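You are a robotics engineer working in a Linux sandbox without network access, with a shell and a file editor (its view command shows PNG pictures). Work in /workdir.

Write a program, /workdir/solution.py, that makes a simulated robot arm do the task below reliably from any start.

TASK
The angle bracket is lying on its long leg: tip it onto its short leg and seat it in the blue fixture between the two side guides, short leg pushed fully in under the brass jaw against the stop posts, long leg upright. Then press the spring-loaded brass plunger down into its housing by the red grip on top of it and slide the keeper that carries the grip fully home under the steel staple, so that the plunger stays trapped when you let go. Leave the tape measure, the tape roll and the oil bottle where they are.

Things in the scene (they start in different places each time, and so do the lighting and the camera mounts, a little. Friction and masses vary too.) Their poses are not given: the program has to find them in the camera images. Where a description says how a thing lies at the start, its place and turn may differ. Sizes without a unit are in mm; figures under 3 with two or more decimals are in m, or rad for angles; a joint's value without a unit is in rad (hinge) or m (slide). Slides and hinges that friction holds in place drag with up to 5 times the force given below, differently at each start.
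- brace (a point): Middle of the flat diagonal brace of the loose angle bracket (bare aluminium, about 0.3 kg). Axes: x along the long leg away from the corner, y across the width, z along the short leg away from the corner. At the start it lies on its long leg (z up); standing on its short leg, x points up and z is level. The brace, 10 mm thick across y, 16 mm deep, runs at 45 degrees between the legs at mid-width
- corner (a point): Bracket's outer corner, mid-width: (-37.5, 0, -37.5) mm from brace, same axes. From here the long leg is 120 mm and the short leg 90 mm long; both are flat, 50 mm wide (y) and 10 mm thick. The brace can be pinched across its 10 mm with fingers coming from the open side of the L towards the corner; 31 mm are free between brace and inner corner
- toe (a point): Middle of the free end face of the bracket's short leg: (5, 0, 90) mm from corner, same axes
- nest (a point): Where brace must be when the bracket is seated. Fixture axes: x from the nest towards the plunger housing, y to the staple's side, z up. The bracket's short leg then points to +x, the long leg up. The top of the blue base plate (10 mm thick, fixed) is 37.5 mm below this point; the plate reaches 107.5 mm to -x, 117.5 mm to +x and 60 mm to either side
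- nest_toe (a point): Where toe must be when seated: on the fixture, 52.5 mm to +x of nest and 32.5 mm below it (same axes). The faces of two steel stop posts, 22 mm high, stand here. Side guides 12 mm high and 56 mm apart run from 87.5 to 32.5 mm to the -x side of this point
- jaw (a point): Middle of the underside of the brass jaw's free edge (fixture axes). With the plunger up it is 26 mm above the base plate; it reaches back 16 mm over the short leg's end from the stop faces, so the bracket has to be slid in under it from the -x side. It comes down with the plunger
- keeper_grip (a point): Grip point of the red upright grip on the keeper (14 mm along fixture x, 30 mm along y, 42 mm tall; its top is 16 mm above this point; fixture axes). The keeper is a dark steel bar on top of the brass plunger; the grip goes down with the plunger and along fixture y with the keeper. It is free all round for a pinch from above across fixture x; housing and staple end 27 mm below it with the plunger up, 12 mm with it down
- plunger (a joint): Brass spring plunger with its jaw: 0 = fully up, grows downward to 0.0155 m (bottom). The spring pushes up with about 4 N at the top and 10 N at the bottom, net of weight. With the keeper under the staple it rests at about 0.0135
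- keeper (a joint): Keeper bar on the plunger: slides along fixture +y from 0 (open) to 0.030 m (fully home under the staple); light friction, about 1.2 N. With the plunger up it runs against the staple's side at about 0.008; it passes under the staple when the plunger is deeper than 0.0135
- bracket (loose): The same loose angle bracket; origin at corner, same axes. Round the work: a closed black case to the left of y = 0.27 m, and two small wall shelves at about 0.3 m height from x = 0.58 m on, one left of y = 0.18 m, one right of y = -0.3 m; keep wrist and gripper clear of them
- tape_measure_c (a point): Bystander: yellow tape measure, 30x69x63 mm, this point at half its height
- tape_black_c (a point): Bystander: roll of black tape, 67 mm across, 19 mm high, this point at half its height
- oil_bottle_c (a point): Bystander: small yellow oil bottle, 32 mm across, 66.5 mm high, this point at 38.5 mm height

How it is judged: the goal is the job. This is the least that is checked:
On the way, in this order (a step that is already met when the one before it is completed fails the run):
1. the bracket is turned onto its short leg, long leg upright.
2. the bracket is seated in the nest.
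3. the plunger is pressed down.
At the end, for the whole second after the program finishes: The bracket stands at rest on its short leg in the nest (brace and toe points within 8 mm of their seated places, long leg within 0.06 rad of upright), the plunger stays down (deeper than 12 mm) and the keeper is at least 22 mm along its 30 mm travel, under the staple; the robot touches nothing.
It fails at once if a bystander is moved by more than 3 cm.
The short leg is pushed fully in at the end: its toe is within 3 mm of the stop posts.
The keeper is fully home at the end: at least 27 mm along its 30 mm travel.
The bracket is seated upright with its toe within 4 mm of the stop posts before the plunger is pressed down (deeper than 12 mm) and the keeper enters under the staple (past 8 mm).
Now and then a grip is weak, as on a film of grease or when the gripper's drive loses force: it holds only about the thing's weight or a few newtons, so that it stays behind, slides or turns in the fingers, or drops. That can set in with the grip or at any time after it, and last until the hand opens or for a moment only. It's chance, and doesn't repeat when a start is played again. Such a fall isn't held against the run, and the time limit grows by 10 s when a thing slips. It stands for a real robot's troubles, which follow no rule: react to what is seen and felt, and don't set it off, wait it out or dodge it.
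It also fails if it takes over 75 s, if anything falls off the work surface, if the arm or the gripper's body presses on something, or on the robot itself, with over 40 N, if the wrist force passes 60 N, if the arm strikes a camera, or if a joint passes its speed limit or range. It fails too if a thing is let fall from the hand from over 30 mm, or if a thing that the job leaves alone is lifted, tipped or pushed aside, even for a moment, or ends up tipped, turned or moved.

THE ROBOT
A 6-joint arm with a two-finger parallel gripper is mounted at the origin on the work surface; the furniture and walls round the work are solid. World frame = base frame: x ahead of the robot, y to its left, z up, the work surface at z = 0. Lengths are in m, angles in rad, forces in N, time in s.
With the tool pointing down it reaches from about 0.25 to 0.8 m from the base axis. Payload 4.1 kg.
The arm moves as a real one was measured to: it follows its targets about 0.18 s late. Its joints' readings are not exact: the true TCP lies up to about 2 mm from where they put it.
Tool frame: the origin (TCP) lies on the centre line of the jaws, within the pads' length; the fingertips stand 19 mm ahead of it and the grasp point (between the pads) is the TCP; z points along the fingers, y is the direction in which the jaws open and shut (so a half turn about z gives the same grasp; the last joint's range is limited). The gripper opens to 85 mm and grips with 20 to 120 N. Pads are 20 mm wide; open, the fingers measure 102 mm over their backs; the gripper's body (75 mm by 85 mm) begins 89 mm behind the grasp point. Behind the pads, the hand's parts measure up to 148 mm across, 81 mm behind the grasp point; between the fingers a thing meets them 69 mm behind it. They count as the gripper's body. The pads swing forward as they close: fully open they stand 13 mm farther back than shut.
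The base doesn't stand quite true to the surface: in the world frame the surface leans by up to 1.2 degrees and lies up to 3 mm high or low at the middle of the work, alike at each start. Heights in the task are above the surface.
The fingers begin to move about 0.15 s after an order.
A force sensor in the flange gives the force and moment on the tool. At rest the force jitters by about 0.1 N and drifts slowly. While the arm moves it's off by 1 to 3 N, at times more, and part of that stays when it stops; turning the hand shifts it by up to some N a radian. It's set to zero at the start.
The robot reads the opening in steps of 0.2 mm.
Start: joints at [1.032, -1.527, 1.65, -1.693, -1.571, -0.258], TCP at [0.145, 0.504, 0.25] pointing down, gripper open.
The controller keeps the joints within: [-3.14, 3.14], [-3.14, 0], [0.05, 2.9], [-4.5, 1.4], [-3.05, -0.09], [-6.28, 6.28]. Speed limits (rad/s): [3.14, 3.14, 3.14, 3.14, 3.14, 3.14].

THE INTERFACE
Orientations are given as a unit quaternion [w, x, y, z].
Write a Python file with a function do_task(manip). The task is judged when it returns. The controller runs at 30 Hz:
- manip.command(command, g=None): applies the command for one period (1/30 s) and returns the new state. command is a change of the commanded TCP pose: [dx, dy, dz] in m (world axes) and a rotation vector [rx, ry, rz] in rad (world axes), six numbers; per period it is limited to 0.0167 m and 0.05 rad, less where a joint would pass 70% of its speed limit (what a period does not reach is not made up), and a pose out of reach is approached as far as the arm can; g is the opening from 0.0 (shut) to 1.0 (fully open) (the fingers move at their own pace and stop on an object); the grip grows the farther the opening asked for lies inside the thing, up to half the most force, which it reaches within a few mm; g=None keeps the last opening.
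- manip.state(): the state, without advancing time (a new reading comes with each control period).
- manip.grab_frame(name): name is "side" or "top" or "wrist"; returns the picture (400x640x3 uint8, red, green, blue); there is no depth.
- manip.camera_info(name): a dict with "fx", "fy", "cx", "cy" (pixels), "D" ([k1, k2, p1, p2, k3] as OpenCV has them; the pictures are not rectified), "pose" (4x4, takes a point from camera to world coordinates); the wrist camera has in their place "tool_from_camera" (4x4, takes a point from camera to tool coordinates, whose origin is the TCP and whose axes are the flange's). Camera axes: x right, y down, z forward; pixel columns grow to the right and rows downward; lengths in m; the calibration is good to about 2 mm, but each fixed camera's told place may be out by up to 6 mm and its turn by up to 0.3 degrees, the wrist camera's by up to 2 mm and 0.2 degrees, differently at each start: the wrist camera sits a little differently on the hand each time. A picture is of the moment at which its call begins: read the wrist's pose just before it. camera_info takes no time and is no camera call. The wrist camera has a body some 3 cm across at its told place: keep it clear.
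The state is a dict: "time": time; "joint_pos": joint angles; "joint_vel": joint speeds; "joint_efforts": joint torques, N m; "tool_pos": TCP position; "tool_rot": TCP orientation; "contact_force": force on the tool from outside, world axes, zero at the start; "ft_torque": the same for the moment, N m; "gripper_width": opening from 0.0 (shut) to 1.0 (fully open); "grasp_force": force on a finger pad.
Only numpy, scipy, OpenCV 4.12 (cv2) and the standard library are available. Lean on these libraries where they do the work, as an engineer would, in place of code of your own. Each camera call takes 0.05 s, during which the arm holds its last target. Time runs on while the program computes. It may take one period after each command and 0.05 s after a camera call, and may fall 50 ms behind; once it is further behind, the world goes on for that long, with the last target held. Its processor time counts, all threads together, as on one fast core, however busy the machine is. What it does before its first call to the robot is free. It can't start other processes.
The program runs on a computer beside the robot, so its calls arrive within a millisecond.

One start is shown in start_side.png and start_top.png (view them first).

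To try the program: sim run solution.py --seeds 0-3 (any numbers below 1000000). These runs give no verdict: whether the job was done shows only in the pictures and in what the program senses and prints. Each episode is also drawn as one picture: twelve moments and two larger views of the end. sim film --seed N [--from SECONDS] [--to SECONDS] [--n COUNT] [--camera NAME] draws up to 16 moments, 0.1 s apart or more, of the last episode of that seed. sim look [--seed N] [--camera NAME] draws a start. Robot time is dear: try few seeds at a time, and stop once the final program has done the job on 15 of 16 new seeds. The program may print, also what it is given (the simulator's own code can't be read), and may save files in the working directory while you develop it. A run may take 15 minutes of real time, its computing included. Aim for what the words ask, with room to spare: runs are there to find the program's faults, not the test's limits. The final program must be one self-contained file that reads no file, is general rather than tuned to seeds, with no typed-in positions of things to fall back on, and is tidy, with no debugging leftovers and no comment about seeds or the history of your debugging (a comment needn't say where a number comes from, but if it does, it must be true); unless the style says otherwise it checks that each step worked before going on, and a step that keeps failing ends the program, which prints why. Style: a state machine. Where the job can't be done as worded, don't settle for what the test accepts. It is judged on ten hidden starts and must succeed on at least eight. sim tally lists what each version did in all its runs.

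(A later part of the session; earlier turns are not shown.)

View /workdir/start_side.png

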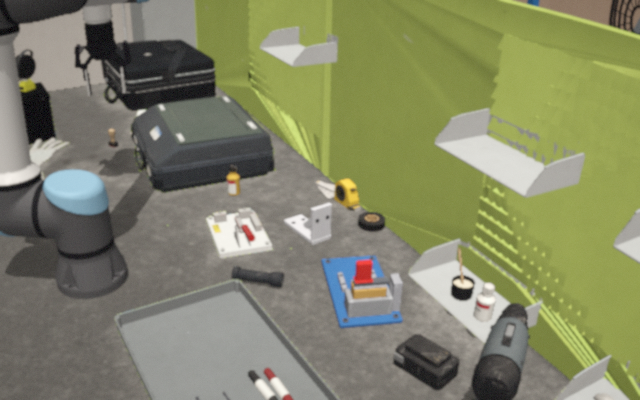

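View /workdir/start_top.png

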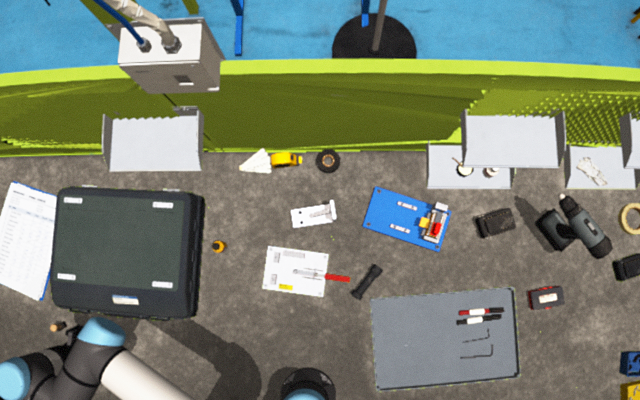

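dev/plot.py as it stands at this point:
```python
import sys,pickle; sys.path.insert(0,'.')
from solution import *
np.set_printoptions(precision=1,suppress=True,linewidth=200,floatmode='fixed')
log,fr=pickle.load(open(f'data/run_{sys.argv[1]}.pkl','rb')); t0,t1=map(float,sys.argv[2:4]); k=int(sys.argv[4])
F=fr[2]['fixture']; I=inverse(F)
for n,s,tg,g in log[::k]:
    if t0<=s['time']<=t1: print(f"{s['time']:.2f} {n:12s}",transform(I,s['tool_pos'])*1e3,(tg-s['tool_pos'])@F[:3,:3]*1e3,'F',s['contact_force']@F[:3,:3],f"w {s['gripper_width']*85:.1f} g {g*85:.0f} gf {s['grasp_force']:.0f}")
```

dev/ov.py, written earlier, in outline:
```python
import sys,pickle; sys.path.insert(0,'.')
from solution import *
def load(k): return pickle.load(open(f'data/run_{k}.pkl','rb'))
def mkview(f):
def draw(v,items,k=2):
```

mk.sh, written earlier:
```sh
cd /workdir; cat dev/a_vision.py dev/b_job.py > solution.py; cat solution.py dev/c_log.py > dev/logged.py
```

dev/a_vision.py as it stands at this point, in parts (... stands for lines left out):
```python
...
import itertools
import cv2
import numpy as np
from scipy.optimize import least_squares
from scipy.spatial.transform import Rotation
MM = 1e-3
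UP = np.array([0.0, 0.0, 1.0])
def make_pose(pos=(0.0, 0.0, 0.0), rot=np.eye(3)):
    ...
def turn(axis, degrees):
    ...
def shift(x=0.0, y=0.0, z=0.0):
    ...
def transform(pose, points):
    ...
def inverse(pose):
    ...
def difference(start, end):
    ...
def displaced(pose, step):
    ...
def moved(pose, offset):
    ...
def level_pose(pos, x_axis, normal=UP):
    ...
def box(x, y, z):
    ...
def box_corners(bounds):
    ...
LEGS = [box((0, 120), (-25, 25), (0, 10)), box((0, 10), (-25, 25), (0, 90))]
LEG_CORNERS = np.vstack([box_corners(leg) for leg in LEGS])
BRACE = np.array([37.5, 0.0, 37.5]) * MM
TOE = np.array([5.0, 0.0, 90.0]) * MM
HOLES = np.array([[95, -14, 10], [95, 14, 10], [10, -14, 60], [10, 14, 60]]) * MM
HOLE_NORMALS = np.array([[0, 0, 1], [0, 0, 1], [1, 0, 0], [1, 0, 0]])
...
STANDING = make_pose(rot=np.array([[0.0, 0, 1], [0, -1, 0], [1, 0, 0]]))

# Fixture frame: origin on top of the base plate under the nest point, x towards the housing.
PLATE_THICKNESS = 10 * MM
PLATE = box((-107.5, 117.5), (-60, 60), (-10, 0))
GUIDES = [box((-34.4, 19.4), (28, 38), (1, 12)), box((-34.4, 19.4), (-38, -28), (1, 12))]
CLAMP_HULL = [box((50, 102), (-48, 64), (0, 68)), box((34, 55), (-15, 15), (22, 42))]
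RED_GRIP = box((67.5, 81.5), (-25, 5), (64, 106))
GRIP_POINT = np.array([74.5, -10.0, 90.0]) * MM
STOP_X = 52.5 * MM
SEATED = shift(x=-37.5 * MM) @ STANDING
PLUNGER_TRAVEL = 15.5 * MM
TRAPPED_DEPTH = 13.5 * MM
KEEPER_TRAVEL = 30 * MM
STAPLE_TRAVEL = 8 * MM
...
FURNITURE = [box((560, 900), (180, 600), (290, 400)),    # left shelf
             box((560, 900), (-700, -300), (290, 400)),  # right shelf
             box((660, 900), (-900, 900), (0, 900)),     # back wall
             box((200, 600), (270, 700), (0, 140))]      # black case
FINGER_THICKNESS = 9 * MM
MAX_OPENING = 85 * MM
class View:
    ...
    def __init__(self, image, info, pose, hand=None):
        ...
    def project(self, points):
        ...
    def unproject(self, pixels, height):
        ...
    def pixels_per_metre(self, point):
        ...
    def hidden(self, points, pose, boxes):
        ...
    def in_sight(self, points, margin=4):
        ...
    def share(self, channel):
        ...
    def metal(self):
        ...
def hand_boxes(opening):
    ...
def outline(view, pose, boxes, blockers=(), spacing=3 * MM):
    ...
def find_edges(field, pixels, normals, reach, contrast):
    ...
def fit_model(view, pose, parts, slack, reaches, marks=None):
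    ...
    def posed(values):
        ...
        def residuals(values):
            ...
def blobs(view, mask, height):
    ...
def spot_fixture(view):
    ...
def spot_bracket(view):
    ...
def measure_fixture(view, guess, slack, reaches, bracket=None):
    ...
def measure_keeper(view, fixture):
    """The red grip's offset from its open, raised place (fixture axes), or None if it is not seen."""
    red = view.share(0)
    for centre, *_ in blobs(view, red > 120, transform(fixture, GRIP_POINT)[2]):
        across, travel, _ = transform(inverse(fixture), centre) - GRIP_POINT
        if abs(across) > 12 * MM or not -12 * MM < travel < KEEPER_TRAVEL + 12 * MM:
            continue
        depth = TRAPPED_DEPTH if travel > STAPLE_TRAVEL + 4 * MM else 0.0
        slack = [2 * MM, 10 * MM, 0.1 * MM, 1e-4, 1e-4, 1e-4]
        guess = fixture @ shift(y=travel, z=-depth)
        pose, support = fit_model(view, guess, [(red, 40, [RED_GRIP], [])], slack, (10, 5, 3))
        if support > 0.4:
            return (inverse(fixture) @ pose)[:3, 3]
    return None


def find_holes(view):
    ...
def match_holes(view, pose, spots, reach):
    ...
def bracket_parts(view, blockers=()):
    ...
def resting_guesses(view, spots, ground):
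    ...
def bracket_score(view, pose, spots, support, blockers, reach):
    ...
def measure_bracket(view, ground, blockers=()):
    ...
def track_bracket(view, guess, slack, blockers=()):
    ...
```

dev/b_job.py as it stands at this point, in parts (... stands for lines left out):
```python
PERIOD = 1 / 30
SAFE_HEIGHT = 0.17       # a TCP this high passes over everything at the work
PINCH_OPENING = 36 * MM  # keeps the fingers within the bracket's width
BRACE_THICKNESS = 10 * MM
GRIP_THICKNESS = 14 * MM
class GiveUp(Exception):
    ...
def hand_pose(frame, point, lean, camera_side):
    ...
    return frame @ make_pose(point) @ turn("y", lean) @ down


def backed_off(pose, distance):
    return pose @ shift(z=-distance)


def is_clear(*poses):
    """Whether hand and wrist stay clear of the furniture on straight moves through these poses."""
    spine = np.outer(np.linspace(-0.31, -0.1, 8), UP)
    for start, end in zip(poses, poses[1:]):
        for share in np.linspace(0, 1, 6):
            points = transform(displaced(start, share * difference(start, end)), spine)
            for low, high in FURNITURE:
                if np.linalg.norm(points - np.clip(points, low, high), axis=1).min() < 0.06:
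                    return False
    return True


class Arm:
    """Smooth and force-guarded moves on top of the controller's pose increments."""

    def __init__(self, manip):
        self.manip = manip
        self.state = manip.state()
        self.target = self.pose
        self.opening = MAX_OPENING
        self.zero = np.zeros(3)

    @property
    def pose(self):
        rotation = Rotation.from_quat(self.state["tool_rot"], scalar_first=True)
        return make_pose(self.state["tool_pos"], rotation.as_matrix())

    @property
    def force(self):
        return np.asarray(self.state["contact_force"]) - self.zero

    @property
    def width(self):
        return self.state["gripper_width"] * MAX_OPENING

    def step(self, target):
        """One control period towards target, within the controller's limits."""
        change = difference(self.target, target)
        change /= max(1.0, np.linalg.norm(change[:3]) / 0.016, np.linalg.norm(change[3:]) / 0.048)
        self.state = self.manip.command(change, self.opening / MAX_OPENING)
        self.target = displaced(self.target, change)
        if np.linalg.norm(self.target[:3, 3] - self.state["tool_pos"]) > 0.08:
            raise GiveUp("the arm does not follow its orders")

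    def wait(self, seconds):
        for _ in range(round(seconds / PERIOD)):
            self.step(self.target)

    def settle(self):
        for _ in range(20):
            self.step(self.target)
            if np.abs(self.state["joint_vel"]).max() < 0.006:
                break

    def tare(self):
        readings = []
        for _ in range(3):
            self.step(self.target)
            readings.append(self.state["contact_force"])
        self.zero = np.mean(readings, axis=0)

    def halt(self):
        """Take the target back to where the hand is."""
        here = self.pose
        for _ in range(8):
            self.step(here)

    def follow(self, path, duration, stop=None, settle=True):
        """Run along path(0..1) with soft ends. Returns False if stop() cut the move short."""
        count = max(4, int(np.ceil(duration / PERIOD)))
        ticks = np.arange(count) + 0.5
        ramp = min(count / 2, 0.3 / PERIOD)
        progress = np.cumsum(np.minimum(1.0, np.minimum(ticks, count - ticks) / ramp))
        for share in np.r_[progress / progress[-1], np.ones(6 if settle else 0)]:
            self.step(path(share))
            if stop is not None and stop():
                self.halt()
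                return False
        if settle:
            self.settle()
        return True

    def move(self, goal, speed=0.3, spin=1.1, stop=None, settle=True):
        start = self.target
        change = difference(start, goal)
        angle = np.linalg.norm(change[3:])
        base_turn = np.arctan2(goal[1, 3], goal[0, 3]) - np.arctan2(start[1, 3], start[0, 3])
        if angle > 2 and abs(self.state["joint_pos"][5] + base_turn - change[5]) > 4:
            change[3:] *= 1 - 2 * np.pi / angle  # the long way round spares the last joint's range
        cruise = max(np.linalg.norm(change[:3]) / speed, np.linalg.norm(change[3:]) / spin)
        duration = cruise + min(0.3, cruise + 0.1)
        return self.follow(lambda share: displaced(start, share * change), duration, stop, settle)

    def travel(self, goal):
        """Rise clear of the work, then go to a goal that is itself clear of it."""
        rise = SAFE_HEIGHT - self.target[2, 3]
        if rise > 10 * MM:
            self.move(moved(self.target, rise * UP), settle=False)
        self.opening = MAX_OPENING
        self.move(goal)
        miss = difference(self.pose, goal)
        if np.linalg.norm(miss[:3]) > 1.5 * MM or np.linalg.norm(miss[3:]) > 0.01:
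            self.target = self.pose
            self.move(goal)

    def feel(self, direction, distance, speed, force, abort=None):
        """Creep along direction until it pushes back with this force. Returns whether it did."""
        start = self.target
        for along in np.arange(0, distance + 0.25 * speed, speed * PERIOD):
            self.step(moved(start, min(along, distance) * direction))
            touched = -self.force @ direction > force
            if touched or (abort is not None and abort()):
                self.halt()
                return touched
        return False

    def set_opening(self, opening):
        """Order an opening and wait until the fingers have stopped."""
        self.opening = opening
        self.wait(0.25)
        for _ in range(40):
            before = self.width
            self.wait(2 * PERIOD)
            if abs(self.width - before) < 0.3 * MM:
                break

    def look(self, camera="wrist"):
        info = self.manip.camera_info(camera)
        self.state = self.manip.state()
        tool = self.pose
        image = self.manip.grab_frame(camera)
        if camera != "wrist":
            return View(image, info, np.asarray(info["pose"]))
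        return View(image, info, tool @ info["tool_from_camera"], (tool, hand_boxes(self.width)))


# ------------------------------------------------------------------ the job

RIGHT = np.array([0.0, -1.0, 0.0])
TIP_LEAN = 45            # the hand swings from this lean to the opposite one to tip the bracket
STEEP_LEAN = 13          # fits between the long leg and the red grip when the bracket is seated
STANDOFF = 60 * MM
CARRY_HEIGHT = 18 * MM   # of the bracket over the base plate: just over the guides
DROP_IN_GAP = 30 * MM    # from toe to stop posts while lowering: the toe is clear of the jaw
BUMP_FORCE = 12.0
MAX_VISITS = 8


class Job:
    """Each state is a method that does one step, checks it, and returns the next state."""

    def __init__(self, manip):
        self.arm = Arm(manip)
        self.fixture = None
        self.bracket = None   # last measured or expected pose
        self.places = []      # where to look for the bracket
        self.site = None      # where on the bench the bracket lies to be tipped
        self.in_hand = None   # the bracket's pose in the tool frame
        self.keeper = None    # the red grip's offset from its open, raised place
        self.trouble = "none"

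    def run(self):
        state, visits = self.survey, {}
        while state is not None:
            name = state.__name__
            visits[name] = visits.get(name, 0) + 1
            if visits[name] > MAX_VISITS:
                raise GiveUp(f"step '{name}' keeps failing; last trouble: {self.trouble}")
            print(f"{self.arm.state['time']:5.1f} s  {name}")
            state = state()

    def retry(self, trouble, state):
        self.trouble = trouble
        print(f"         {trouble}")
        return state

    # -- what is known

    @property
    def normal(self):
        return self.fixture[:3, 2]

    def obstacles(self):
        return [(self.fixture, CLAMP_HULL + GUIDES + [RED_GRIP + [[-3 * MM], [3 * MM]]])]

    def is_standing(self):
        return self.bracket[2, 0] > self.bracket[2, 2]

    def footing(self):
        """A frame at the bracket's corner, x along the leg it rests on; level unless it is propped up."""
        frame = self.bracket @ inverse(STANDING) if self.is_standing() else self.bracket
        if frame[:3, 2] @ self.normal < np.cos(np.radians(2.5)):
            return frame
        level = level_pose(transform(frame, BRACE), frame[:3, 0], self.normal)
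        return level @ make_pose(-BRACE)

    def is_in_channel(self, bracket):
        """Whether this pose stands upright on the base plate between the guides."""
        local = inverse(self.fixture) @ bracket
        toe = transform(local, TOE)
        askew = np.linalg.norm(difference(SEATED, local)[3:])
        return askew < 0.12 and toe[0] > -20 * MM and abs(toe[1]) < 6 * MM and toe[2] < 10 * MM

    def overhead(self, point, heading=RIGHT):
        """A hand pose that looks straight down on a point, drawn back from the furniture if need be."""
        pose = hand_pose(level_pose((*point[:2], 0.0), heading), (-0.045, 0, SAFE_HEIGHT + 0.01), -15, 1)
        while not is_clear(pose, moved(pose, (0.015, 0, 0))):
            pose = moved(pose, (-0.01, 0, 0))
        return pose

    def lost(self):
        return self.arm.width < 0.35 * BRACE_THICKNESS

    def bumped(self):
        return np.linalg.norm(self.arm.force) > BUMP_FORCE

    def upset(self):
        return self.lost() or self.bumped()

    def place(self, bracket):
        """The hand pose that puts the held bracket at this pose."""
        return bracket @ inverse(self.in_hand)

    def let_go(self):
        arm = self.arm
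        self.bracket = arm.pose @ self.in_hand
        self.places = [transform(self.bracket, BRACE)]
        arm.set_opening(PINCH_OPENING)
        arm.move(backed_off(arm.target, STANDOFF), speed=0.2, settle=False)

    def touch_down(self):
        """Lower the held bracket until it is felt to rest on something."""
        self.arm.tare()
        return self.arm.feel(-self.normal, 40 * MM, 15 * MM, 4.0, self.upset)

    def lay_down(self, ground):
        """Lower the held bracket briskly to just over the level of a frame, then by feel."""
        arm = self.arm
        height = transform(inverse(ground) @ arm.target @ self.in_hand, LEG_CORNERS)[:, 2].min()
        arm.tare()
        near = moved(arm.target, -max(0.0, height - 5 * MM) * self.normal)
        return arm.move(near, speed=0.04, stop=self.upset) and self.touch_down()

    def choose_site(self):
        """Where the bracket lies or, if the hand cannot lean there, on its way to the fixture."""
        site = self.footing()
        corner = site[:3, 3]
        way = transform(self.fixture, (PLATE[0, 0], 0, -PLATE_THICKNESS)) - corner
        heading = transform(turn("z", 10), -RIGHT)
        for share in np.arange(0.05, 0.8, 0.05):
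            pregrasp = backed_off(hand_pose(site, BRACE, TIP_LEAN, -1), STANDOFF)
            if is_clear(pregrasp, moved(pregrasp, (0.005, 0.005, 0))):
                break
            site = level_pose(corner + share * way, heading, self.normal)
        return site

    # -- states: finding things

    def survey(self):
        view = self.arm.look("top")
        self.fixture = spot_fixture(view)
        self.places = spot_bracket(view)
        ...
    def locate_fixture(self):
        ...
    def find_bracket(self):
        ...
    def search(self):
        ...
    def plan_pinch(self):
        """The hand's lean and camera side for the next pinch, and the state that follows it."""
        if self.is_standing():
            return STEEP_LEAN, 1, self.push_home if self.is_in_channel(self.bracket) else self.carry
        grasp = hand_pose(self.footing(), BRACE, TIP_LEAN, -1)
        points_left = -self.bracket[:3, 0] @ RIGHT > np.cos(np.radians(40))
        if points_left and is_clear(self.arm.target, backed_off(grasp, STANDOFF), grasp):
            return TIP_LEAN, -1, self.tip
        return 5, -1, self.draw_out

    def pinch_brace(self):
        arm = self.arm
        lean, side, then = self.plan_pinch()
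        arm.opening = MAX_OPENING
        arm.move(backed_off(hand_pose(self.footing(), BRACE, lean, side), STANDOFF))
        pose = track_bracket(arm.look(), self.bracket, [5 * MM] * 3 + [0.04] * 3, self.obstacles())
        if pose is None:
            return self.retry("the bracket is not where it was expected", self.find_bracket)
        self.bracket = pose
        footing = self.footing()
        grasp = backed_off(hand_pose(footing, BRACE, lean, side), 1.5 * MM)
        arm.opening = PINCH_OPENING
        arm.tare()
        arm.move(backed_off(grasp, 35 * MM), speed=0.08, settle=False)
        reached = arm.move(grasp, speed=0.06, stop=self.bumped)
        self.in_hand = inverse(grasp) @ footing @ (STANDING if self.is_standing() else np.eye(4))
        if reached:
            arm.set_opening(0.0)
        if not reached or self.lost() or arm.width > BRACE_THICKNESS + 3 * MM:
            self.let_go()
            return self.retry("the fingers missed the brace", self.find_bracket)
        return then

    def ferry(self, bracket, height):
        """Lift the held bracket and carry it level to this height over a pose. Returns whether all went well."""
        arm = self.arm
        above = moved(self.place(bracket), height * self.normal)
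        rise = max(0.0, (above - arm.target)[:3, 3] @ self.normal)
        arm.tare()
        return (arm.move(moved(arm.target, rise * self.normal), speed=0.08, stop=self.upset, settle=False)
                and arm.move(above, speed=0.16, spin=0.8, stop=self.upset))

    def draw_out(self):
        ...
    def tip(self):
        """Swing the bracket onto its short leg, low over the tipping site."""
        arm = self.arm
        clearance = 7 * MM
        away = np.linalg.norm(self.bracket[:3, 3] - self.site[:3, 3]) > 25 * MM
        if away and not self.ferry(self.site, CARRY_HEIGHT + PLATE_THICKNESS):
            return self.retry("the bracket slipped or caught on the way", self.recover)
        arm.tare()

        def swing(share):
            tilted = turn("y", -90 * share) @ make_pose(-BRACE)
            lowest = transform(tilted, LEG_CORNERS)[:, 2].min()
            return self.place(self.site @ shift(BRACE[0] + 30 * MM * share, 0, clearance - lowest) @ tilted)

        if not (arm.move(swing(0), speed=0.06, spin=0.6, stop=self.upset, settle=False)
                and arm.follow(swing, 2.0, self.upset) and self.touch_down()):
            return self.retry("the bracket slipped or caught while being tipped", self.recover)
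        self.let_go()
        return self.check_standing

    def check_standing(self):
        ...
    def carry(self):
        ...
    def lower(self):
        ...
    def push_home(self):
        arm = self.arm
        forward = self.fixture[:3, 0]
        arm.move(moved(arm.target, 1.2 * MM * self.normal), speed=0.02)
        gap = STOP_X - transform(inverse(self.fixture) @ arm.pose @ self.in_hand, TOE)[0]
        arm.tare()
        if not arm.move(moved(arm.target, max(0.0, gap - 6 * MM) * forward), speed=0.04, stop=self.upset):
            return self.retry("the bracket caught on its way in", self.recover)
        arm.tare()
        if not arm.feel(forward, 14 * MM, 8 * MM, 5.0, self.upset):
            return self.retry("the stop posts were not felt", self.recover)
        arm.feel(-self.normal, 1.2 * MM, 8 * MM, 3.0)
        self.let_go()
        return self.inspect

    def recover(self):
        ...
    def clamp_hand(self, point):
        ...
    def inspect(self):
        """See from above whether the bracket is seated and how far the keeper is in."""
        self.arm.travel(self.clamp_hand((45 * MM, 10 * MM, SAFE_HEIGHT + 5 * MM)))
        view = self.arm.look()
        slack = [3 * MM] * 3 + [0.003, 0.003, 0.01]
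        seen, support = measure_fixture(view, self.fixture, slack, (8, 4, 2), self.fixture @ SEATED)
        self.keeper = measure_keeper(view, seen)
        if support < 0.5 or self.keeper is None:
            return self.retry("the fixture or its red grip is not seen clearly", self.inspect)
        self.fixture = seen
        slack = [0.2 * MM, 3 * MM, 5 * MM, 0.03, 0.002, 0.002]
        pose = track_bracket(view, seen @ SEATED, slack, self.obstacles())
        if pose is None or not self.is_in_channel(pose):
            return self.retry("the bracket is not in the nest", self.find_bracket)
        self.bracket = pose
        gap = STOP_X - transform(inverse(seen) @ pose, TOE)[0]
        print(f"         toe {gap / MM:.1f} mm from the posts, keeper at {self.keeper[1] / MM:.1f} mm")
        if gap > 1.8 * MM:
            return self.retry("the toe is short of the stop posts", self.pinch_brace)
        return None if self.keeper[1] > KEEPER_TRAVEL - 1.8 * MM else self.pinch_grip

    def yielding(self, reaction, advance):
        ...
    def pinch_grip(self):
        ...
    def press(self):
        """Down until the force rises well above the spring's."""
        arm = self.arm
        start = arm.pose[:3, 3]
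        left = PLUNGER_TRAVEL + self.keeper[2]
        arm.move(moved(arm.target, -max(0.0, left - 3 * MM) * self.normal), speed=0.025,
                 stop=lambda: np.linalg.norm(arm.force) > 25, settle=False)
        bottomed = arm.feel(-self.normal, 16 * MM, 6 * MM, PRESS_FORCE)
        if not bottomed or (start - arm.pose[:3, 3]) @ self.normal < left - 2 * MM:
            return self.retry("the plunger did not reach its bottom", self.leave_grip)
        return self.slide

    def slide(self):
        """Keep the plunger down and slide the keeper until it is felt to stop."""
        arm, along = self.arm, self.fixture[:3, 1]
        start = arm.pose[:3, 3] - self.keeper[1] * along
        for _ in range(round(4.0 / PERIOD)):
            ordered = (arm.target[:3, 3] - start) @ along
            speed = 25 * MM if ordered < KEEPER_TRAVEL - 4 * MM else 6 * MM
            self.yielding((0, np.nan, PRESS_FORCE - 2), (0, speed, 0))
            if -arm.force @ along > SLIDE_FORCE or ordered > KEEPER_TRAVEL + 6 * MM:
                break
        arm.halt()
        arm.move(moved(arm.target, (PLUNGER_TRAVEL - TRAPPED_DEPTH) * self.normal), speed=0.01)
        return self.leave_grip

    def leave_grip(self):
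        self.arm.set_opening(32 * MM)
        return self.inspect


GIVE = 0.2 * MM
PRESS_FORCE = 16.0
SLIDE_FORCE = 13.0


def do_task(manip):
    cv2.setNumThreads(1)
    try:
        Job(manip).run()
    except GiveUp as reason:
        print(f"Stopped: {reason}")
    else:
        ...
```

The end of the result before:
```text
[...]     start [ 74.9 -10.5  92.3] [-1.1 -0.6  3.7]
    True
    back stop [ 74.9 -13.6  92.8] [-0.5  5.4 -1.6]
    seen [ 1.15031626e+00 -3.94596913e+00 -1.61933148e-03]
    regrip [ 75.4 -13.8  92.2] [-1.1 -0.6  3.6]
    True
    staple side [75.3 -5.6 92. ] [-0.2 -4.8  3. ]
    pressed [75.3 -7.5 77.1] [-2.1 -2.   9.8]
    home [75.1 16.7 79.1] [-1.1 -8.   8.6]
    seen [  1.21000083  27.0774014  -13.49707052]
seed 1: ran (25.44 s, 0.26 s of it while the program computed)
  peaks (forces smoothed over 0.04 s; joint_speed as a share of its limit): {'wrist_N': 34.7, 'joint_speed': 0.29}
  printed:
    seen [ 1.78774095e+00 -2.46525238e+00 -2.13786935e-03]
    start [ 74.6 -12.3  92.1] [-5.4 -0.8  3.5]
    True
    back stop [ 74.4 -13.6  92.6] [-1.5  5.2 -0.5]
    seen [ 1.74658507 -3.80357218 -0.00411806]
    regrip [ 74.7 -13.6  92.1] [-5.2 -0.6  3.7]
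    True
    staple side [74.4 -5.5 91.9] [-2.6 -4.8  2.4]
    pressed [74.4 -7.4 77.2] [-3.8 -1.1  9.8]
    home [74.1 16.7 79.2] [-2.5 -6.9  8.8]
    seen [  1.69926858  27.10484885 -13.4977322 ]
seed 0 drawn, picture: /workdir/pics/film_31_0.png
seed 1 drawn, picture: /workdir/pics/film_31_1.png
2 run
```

```bash
cd /workdir; python3 - <<'E'
s=open('dev/a_vision.py').read()
s=s.replace("RED_GRIP = box((67.5, 81.5), (-25, 5), (64, 106))","RED_GRIP = box((67.5, 81.5), (-28.5, 1.5), (64, 106))  # keeper open, plunger up").replace("[74.5, -10.0, 90.0]","[74.5, -13.5, 90.0]")
s=s.replace("            return (inverse(fixture) @ pose)[:3, 3]\n","            return np.array([0.0, (inverse(fixture) @ pose)[1, 3], -depth])\n")
open('dev/a_vision.py','w').write(s)
s=open('dev/b_job.py').read()
a=s.index("def is_clear"); b=s.index("class Arm")
s=s[:a]+'''def is_clear(pose, radius=60 * MM):
    """Whether a tube round hand and wrist is clear of the furniture."""
    spine = transform(pose, np.outer(np.linspace(-0.31, -0.1, 8), UP))
    return all(np.linalg.norm(spine - np.clip(spine, low, high), axis=1).min() > radius
               for low, high in FURNITURE)


def is_way_clear(start, end):
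    change = difference(start, end)
    return all(is_clear(displaced(start, share * change)) for share in np.linspace(0, 1, 8))


'''+s[b:]
s=s.replace("while not is_clear(pose, moved(pose, (0.015, 0, 0))):","while not is_clear(pose, 75 * MM):")
s=s.replace("is_clear(self.arm.target, backed_off(grasp, STANDOFF), grasp)","is_clear(grasp) and is_way_clear(self.arm.target, backed_off(grasp, STANDOFF))")
a=s.index("    def choose_site"); b=s.index("    # -- states: finding things")
s=s[:a]+'''    def can_tip_at(self, site):
        hands = (hand_pose(site, BRACE, TIP_LEAN, -1), hand_pose(site, BRACE + (TIP_SHIFT, 0, 0), -TIP_LEAN, -1))
        off_plate = transform(inverse(self.fixture) @ site, LEG_CORNERS)[:, 0].max() < PLATE[0, 0] - 5 * MM
        return off_plate and all(is_clear(backed_off(hand, STANDOFF), 64 * MM) for hand in hands)

    def choose_site(self):
        """Where the bracket lies or, if the hand has no room to swing there, the nearest place with room."""
        own = self.footing()
        if self.can_tip_at(own):
            return own
        middle = (60 * MM, 0, 0)
        square = level_pose(transform(own, middle), -RIGHT, self.normal) @ inverse(make_pose(middle))
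        steps = np.arange(0, 0.125, 0.01)
        for left, inwards in sorted(itertools.product(steps, steps), key=lambda step: np.hypot(*step)):
            if self.can_tip_at(square @ shift(left, inwards)):
                return square @ shift(left, inwards)
        raise GiveUp("there is no room to tip the bracket")

'''+s[b:]
s=s.replace("BRACE[0] + 30 * MM * share","BRACE[0] + TIP_SHIFT * share")
s=s.replace("STEEP_LEAN = 13 ","TIP_SHIFT = 30 * MM      # so that the short leg comes down where the long leg lay\nSTEEP_LEAN = 13 ")
s=s.replace('''

GIVE = 0.2 * MM
PRESS_FORCE = 16.0
SLIDE_FORCE = 13.0
''','')
s=s.replace("BUMP_FORCE = 12.0\n","""BUMP_FORCE = 14.0
PRESS_FORCE = 15.0       # well above the spring's
SLIDE_FORCE = 12.0       # well above the keeper's drag
FIRM_GRIP = 25.0         # pad force
GIVE = 0.2 * MM          # speed at which the hand gives way, per newton
""")
a=s.index("    def upset"); b=s.index("    def place(")
s=s[:a]+'''    def weak(self):
        return self.arm.state["grasp_force"] < FIRM_GRIP

    def shifted(self):
        """Whether the holes have left their places in the wrist picture; looks three times a second."""
        now = self.arm.state["time"]
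        if now < self.last_glance + 0.33 or not len(self.held_holes):
            return False
        self.last_glance = now
        spots = find_holes(self.arm.look())
        return not np.any(np.linalg.norm(spots[:, None] - self.held_holes[None], axis=2) < 6)

    def upset(self):
        return self.lost() or self.weak() or self.bumped()

    def slipping(self):
        return self.upset() or self.shifted()

'''+s[b:]
s=s.replace('''        self.keeper = None ''','''        self.held_holes = []  # pixels at which the wrist camera saw its holes when it was gripped
        self.last_glance = 0.0
        self.keeper = None ''')
s=s.replace('''            return self.retry("the fingers missed the brace", self.find_bracket)
''','''            return self.retry("the fingers missed the brace", self.find_bracket)
        if self.weak():
            self.let_go()
            return self.retry("the grip is too weak", self.pinch_brace)
        view = arm.look()
        self.held_holes = match_holes(view, arm.pose @ self.in_hand, find_holes(view), 16)[1]
''')
s=s.replace('''speed=0.08, stop=self.upset, settle=False)
                and arm.move(above, speed=0.16, spin=0.8, stop=self.upset))''','''speed=0.08, stop=self.slipping, settle=False)
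                and arm.move(above, speed=0.18, spin=0.8, stop=self.slipping))''')
s=s.replace("spin=0.6, stop=self.upset, settle=False)","spin=0.6, stop=self.slipping, settle=False)").replace("arm.follow(swing, 2.0, self.upset)","arm.follow(swing, 1.8, self.slipping)")
s=s.replace("15 * MM, 4.0, self.upset)","12 * MM, 4.0, lambda: self.lost() or self.bumped())")
s=s.replace('''        arm.feel(-self.normal, 1.2 * MM, 8 * MM, 3.0)
''','''        arm.feel(-self.normal, 1.2 * MM, 8 * MM, 3.0)
        arm.feel(forward, 2 * MM, 5 * MM, 7.0)
''')
s=s.replace("gap > 1.8 * MM","gap > 2 * MM").replace("KEEPER_TRAVEL - 1.8 * MM","KEEPER_TRAVEL - 1.3 * MM")
s=s.replace("KEEPER_TRAVEL - 4 * MM else 6 * MM","KEEPER_TRAVEL - 3 * MM else 5 * MM").replace("16 * MM, 6 * MM, PRESS_FORCE","16 * MM, 5 * MM, PRESS_FORCE")
open('dev/b_job.py','w').write(s)
E
sh dev/mk.sh; sim run dev/logged.py --seeds 0-3
```

```text
seed 0: ran (55.6 s, 2.0 s of it while the program computed)
  peaks (forces smoothed over 0.04 s; joint_speed as a share of its limit): {'wrist_N': 31.66, 'joint_speed': 0.4}
  printed:
      0.0 s  survey
      0.0 s  locate_fixture
      4.0 s  find_bracket
      6.1 s  pinch_brace
     10.3 s  tip
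             the bracket slipped or caught while being tipped
     12.5 s  recover
     14.6 s  find_bracket
     16.4 s  pinch_brace
     20.6 s  tip
     25.6 s  check_standing
     26.0 s  pinch_brace
     30.0 s  carry
     33.8 s  lower
     36.0 s  push_home
     41.2 s  inspect
             toe 1.5 mm from the posts, keeper at 3.0 mm
     44.0 s  pinch_grip
     47.5 s  press
     49.6 s  slide
     52.2 s  leave_grip
     52.6 s  inspect
             toe 1.3 mm from the posts, keeper at 31.0 mm
    Done: the bracket is seated and the keeper is home.
    log 262118 normal [-0.0096 -0.0204  0.9997]
seed 1: ran (79.98 s, 2.8 s of it while the program computed)
  peaks (forces smoothed over 0.04 s; joint_speed as a share of its limit): {'wrist_N': 22.63, 'joint_speed': 0.36}
  printed:
      0.0 s  survey
      0.0 s  locate_fixture
      3.7 s  find_bracket
      5.5 s  pinch_brace
      9.5 s  draw_out
     14.3 s  pinch_brace
     18.3 s  tip
             the bracket slipped or caught while being tipped
     20.2 s  recover
     22.4 s  find_bracket
     23.7 s  pinch_brace
     27.8 s  tip
     33.0 s  check_standing
     33.5 s  pinch_brace
     37.5 s  carry
             the bracket slipped or caught on the way
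     40.1 s  recover
     44.0 s  find_bracket
             the bracket is not seen resting on either leg
     45.8 s  search
     48.4 s  find_bracket
     51.8 s  pinch_brace
     55.5 s  carry
     57.8 s  lower
     60.0 s  push_home
     65.4 s  inspect
             toe 1.8 mm from the posts, keeper at 1.3 mm
     68.2 s  pinch_grip
     71.8 s  press
     73.8 s  slide
     76.5 s  leave_grip
     77.0 s  inspect
             toe 1.5 mm from the posts, keeper at 31.0 mm
    Done: the bracket is seated and the keeper is home.
    log 457098 normal [-0.0091 -0.0174  0.9998]
seed 2: ran (30.64 s, 2.67 s of it while the program computed)
  peaks (forces smoothed over 0.04 s; joint_speed as a share of its limit): {'wrist_N': 1.38, 'joint_speed': 0.25}
  printed:
      0.0 s  survey
      0.0 s  locate_fixture
      4.0 s  find_bracket
      6.0 s  pinch_brace
             the bracket is not where it was expected
      7.5 s  find_bracket
      9.3 s  pinch_brace
             the bracket is not where it was expected
     10.6 s  find_bracket
     12.2 s  pinch_brace
             the bracket is not where it was expected
     13.8 s  find_bracket
     15.4 s  pinch_brace
             the bracket is not where it was expected
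     16.9 s  find_bracket
     18.6 s  pinch_brace
             the bracket is not where it was expected
     19.9 s  find_bracket
     21.6 s  pinch_brace
             the bracket is not where it was expected
     23.0 s  find_bracket
     24.7 s  pinch_brace
             the bracket is not where it was expected
     26.0 s  find_bracket
     27.8 s  pinch_brace
             the bracket is not where it was expected
    Stopped: step 'find_bracket' keeps failing; last trouble: the bracket is not where it was expected
    log 305423 normal [-0.0082 -0.0078  0.9999]
seed 3: ran (61.44 s, 1.62 s of it while the program computed)
  peaks (forces smoothed over 0.04 s; joint_speed as a share of its limit): {'wrist_N': 23.61, 'joint_speed': 0.36}
  printed:
      0.0 s  survey
      0.0 s  locate_fixture
      3.8 s  find_bracket
             the bracket is not seen resting on either leg
      5.9 s  search
      7.7 s  find_bracket
     10.6 s  pinch_brace
     14.6 s  draw_out
     20.7 s  pinch_brace
     24.8 s  tip
     31.0 s  check_standing
     31.4 s  pinch_brace
     35.4 s  carry
     39.2 s  lower
     41.5 s  push_home
     46.9 s  inspect
             toe 0.8 mm from the posts, keeper at 4.0 mm
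     49.7 s  pinch_grip
     53.2 s  press
     55.2 s  slide
     58.1 s  leave_grip
     58.5 s  inspect
             toe 0.8 mm from the posts, keeper at 31.0 mm
    Done: the bracket is seated and the keeper is home.
    log 519525 normal [-0.0091 -0.0164  0.9998]
seed 0 drawn, picture: /workdir/pics/film_35_0.png
seed 1 drawn, picture: /workdir/pics/film_35_1.png
seed 2 drawn, picture: /workdir/pics/film_35_2.png
seed 3 drawn, picture: /workdir/pics/film_35_3.png
4 run
```

```bash
cd /workdir; python3 dev/plot.py 262118 10.2 14.6 4; echo; python3 dev/plot.py 457098 18.2 21 4; echo;python3 dev/plot.py 457098 37.5 44 5; cat > dev/sheet.py <<'E'
import sys; sys.path.insert(0,'dev')
from ov import *
ims=[]
for a in sys.argv[1:]:
    k,*ts=a.split(':'); log,fr=load(k)
    for t in ts:
        i=int(np.argmin([abs(f['st']['time']-float(t)) for f in fr])); v=mkview(fr[i]); n=fr[min(i+1,len(fr)-1)]
        im=draw(v,[(n['bracket'],LEGS,(0,0,255))] if n['bracket'] is not fr[i]['bracket'] else [],1).copy()
        for u in find_holes(v): cv2.circle(im,tuple(np.round(u).astype(int).tolist()),12,(0,255,0),1)
        cv2.putText(im,f"{k} #{i} {fr[i]['name']} {fr[i]['st']['time']:.1f}",(5,18),0,.6,(0,255,255),2); ims.append(im)
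while len(ims)%3: ims.append(ims[0]*0)
cv2.imwrite('m.png',np.vstack([np.hstack(ims[i:i+3]) for i in range(0,len(ims),3)]))
E
python3 dev/sheet.py 262118:10.2:11.6:12.2 457098:45.5:48.3:51.6 305423:5.7:7.3:9.1 519525:5.6:7.6:10.4
```

View /workdir/m.png

```text
10.26 pinch_brace  [-302.6 -127.1   25.0] [ 0.0 -0.1 -0.2] F [6.7 4.1 5.7] w 6.4 g 0 gf 63
10.51 tip          [-302.6 -127.1   25.0] [ 0.0 -0.1 -0.2] F [6.5 4.1 5.8] w 6.4 g 0 gf 63
10.69 tip          [-302.6 -127.2   25.1] [-0.0 -0.3  1.0] F [6.7 4.9 3.4] w 6.4 g 0 gf 62
10.82 tip          [-302.6 -127.9   26.4] [-0.2 -0.5  3.4] F [7.0 4.4 0.9] w 6.4 g 0 gf 62
11.01 tip          [-302.8 -128.4   29.4] [-0.2 -0.1  1.3] F [6.4 4.4 0.5] w 6.4 g 0 gf 62
11.14 tip          [-303.0 -129.0   30.4] [-0.7 -0.4  2.6] F [6.8 3.7 0.3] w 6.4 g 0 gf 62
11.32 tip          [-304.0 -130.1   33.5] [-1.2 -0.8  3.5] F [7.7 4.4 0.5] w 6.4 g 0 gf 62
11.46 tip          [-305.0 -131.3   36.3] [-1.9 -1.5  4.6] F [ 6.8  5.1 -0.7] w 6.4 g 0 gf 62
11.59 tip          [-306.3 -132.8   39.0] [-2.3 -1.7  4.7] F [ 6.9  4.5 -0.2] w 6.4 g 0 gf 62
11.78 tip          [-308.3 -134.8   42.5] [-2.1 -1.5  3.0] F [ 7.3  5.1 -1.0] w 6.4 g 0 gf 62
11.91 tip          [-309.8 -136.7   43.7] [-2.2 -1.4  2.6] F [ 7.1  5.6 -1.1] w 6.4 g 0 gf 61
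12.09 tip          [-311.8 -138.5   45.0] [-1.9 -1.3  1.1] F [7.8 6.2 3.0] w 6.4 g 0 gf 59
12.22 tip          [-313.5 -139.3   45.5] [-1.9 -2.3 -0.7] F [ 9.9  7.6 18.8] w 6.4 g 0 gf 61
12.36 tip          [-314.9 -139.2   45.6] [-0.2 -1.7 -0.9] F [12.9 10.7 29.7] w 6.4 g 0 gf 62
12.49 tip          [-314.9 -139.3   45.8] [ 0.9 -0.1 -0.3] F [ 2.8  1.9 19.7] w 6.4 g 0 gf 61
12.62 recover      [-314.8 -139.5   46.0] [ 0.8  0.0 -0.3] F [ 5.0  3.3 10.5] w 6.4 g 0 gf 60
12.76 recover      [-314.4 -139.4   46.2] [ 0.4 -0.1  0.3] F [6.0 4.6 3.6] w 6.4 g 0 gf 59
12.89 recover      [-314.1 -139.5   46.4] [0.1 0.0 0.1] F [ 6.7  5.1 -0.5] w 6.4 g 0 gf 59
13.03 recover      [-314.0 -139.5   46.4] [0.0 0.0 0.1] F [ 6.9  5.4 -1.4] w 6.4 g 0 gf 59
13.16 recover      [-314.0 -139.5   46.4] [0.0 0.1 0.1] F [ 6.8  5.3 -1.5] w 6.4 g 0 gf 59
13.29 recover      [-314.0 -139.4   46.2] [ 0.1 -0.0 -1.3] F [7.2 4.1 4.6] w 6.4 g 0 gf 60
13.43 recover      [-314.2 -139.2   46.1] [ 0.1 -0.2  0.1] F [7.4 3.3 6.7] w 6.4 g 0 gf 60
13.56 recover      [-314.1 -139.3   46.2] [ 0.1 -0.1 -0.1] F [7.2 4.2 2.6] w 6.4 g 0 gf 59
13.69 recover      [-314.1 -139.4   46.3] [ 0.1 -0.1 -0.1] F [6.8 4.5 1.7] w 6.4 g 36 gf 59
13.82 recover      [-314.0 -139.4   46.2] [ 0.0  0.0 -0.0] F [ 7.2  5.0 -0.4] w 22.2 g 36 gf 0
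13.96 recover      [-314.2 -139.7   46.1] [0.1 0.2 0.1] F [ 7.4  5.2 -0.5] w 35.9 g 36 gf 1
14.09 recover      [-314.0 -139.4   46.2] [0.0 0.0 0.4] F [ 7.2  4.8 -0.7] w 36.1 g 36 gf 0
14.22 recover      [-313.8 -139.4   48.0] [0.6 0.8 7.4] F [ 6.8  4.7 -1.2] w 36.1 g 36 gf 0
14.36 recover      [-312.9 -138.4   57.4] [ 1.6  1.9 18.5] F [ 7.2  4.9 -1.6] w 36.1 g 36 gf 0
14.49 recover      [-311.3 -136.3   75.7] [ 2.0  1.8 20.7] F [ 6.8  4.9 -0.5] w 36.1 g 36 gf 0

18.32 pinch_brace  [-254.2  -27.0   25.9] [-0.0 -0.1 -0.2] F [-5.2 -5.4  0.5] w 6.4 g 0 gf 63
18.56 tip          [-254.2  -27.1   25.8] [-0.0 -0.1 -0.1] F [-4.7 -4.9 -1.2] w 8.3 g 0 gf 29
18.74 tip          [-254.3  -27.4   25.9] [-0.5 -1.1  1.2] F [-4.6 -4.9 -3.5] w 8.3 g 0 gf 28
18.88 tip          [-254.9  -28.7   27.0] [-0.5 -1.1  1.6] F [-4.6 -5.1 -4.2] w 8.3 g 0 gf 28
19.06 tip          [-255.6  -29.7   28.3] [-0.5 -0.1  1.4] F [-4.7 -5.0 -4.7] w 8.3 g 0 gf 29
19.19 tip          [-256.3  -30.1   29.6] [-1.4  0.1  3.5] F [-4.6 -5.2 -4.0] w 5.9 g 0 gf 66
19.38 tip          [-257.9  -30.4   33.8] [-2.2 -0.1  3.4] F [-3.8 -4.8 -1.8] w 5.9 g 0 gf 66
19.51 tip          [-259.6  -30.7   36.7] [-3.0 -0.1  3.9] F [-3.7 -4.7  2.8] w 5.9 g 0 gf 67
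19.69 tip          [-262.1  -30.8   40.7] [-2.8 -0.4  2.2] F [-0.8 -5.0  7.6] w 5.9 g 0 gf 67
19.82 tip          [-264.3  -31.0   42.6] [-3.1 -0.5  1.7] F [-1.4 -3.9  9.9] w 5.9 g 0 gf 68
19.96 tip          [-266.2  -31.0   43.9] [-1.9 -0.6  0.3] F [ 0.9 -4.2 14.3] w 5.9 g 0 gf 68
20.09 tip          [-266.0  -30.8   44.1] [ 0.7 -0.3 -0.9] F [-7.2 -5.5 11.8] w 5.9 g 0 gf 68
20.30 recover      [-265.8  -30.7   43.8] [ 0.5 -0.4 -0.4] F [-6.4 -5.4  6.8] w 5.9 g 0 gf 67
20.43 recover      [-265.5  -30.8   43.8] [ 0.2 -0.3  0.3] F [-5.5 -4.6  2.2] w 5.9 g 0 gf 67
20.57 recover      [-265.4  -31.1   44.0] [ 0.1 -0.0  0.3] F [-4.0 -4.5 -1.7] w 5.9 g 0 gf 66
20.70 recover      [-265.4  -31.2   44.1] [0.0 0.1 0.2] F [-4.0 -4.6 -2.3] w 5.9 g 0 gf 66
20.83 recover      [-265.4  -31.2   44.1] [0.0 0.1 0.2] F [-3.6 -4.7 -2.5] w 5.9 g 0 gf 66
20.97 recover      [-265.3  -31.2   43.9] [ 0.0  0.1 -0.9] F [-4.2 -5.2 -0.1] w 5.9 g 0 gf 67

37.60 carry        [-285.5  -31.5   26.2] [-0.0 -0.2 -0.2] F [-2.9 -5.6  6.1] w 6.8 g 0 gf 61
37.82 carry        [-285.5  -31.5   26.2] [-0.0 -0.1  0.3] F [-2.9 -5.5  4.2] w 6.8 g 0 gf 61
37.98 carry        [-285.5  -31.8   27.9] [-0.0  0.2  5.1] F [-3.3 -5.0 -2.8] w 6.8 g 0 gf 60
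38.20 carry        [-285.5  -31.7   37.4] [-0.0  0.1  7.9] F [-3.3 -4.4 -3.1] w 6.8 g 0 gf 60
38.37 carry        [-285.5  -31.7   47.0] [-0.0  0.1  7.7] F [-2.8 -4.7 -1.6] w 6.8 g 0 gf 60
38.58 carry        [-285.5  -31.7   55.1] [0.3 0.1 1.9] F [-3.3 -5.0 -2.5] w 6.8 g 0 gf 60
38.75 carry        [-282.5  -31.4   56.5] [8.9 1.2 0.5] F [-4.1 -4.7 -2.1] w 6.8 g 0 gf 60
38.97 carry        [-266.1  -29.3   56.8] [19.3  2.5  0.2] F [-4.3 -5.3 -2.0] w 6.8 g 0 gf 60
39.18 carry        [-233.4  -25.0   56.8] [16.4  1.9  0.1] F [-2.6 -4.6 -1.6] w 6.8 g 0 gf 60
39.35 carry        [-210.5  -22.3   56.8] [23.1  2.8  0.2] F [-4.2 -5.5 -2.5] w 6.8 g 0 gf 60
39.57 carry        [-175.6  -17.9   56.8] [18.0  2.1  0.1] F [-3.2 -4.9 -2.3] w 6.8 g 0 gf 60
39.73 carry        [-151.7  -14.9   56.8] [23.9  2.8  0.1] F [-4.8 -5.0 -2.1] w 6.8 g 0 gf 60
39.95 carry        [-121.6  -11.1   56.8] [-19.0  -2.4  -0.0] F [ 1.8 -3.9 -2.1] w 6.8 g 0 gf 60
40.12 carry        [-135.3  -13.0   56.7] [-5.3 -0.6  0.2] F [-4.3 -5.7 -2.1] w 6.8 g 0 gf 60
40.34 recover      [-140.2  -13.6   56.8] [-0.4  0.1  0.7] F [-3.2 -4.9 -2.2] w 6.8 g 0 gf 60
40.51 recover      [-140.6  -13.7   57.4] [-0.0  0.1  0.4] F [-3.3 -4.9 -2.2] w 6.8 g 0 gf 60
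40.67 recover      [-140.6  -13.7   57.6] [0.0 0.1 0.2] F [-3.1 -4.9 -2.0] w 6.8 g 0 gf 60
40.84 recover      [-140.6  -13.7   57.7] [ 0.0  0.1 -0.2] F [-3.4 -4.9 -2.1] w 6.8 g 0 gf 60
41.01 recover      [-140.6  -13.7   56.7] [ 0.0  0.1 -1.3] F [-3.5 -4.5 -2.0] w 6.8 g 0 gf 60
41.17 recover      [-140.6  -13.7   55.0] [ 0.0  0.1 -1.5] F [-3.2 -4.4 -2.1] w 6.8 g 0 gf 60
41.34 recover      [-140.6  -13.7   53.0] [ 0.0  0.1 -1.5] F [-3.4 -4.6 -1.6] w 6.8 g 0 gf 60
41.51 recover      [-140.7  -13.7   51.0] [ 0.0  0.1 -1.5] F [-3.4 -4.9 -1.7] w 6.8 g 0 gf 60
41.67 recover      [-140.6  -13.7   49.0] [ 0.0  0.1 -1.5] F [-3.4 -5.0 -1.8] w 6.8 g 0 gf 60
41.84 recover      [-140.6  -13.7   47.0] [ 0.0  0.1 -1.5] F [-3.1 -4.8 -1.9] w 6.8 g 0 gf 60
42.01 recover      [-140.6  -13.7   45.0] [ 0.0  0.1 -1.5] F [-3.6 -4.7 -1.7] w 6.8 g 0 gf 60
42.17 recover      [-140.6  -13.7   43.0] [ 0.0  0.1 -1.5] F [-3.2 -4.7 -1.6] w 6.8 g 0 gf 60
42.34 recover      [-140.7  -13.7   41.0] [ 0.0  0.1 -1.5] F [-3.4 -4.6 -1.6] w 6.8 g 0 gf 60
42.51 recover      [-140.6  -13.7   39.0] [ 0.0  0.1 -1.5] F [-3.6 -4.6 -1.8] w 6.8 g 0 gf 60
42.67 recover      [-140.6  -13.4   37.5] [-0.0 -0.3  0.4] F [-5.7 -6.4 11.0] w 6.8 g 0 gf 61
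42.84 recover      [-140.5  -13.5   37.8] [-0.1 -0.1  0.1] F [-2.8 -5.0  2.2] w 6.8 g 0 gf 61
43.01 recover      [-140.5  -13.6   37.9] [-0.1 -0.1 -0.0] F [-2.7 -4.7  0.8] w 6.8 g 36 gf 60
43.17 recover      [-140.7  -13.6   37.8] [0.0 0.0 0.0] F [-3.4 -5.0  0.6] w 27.8 g 36 gf 0
43.34 recover      [-140.7  -13.6   37.8] [ 0.0  0.0 -0.0] F [-3.4 -5.1  0.5] w 36.1 g 36 gf 0
43.51 recover      [-140.5  -13.7   38.6] [1.0 0.1 4.4] F [-3.6 -5.0  0.3] w 36.1 g 36 gf 0
43.67 recover      [-138.4  -13.6   47.8] [ 3.8  0.4 16.4] F [-3.2 -4.9 -0.0] w 36.1 g 36 gf 0
43.84 recover      [-133.3  -13.0   69.2] [ 4.2  0.1 19.0] F [-4.0 -5.0  0.1] w 36.1 g 36 gf 0
```

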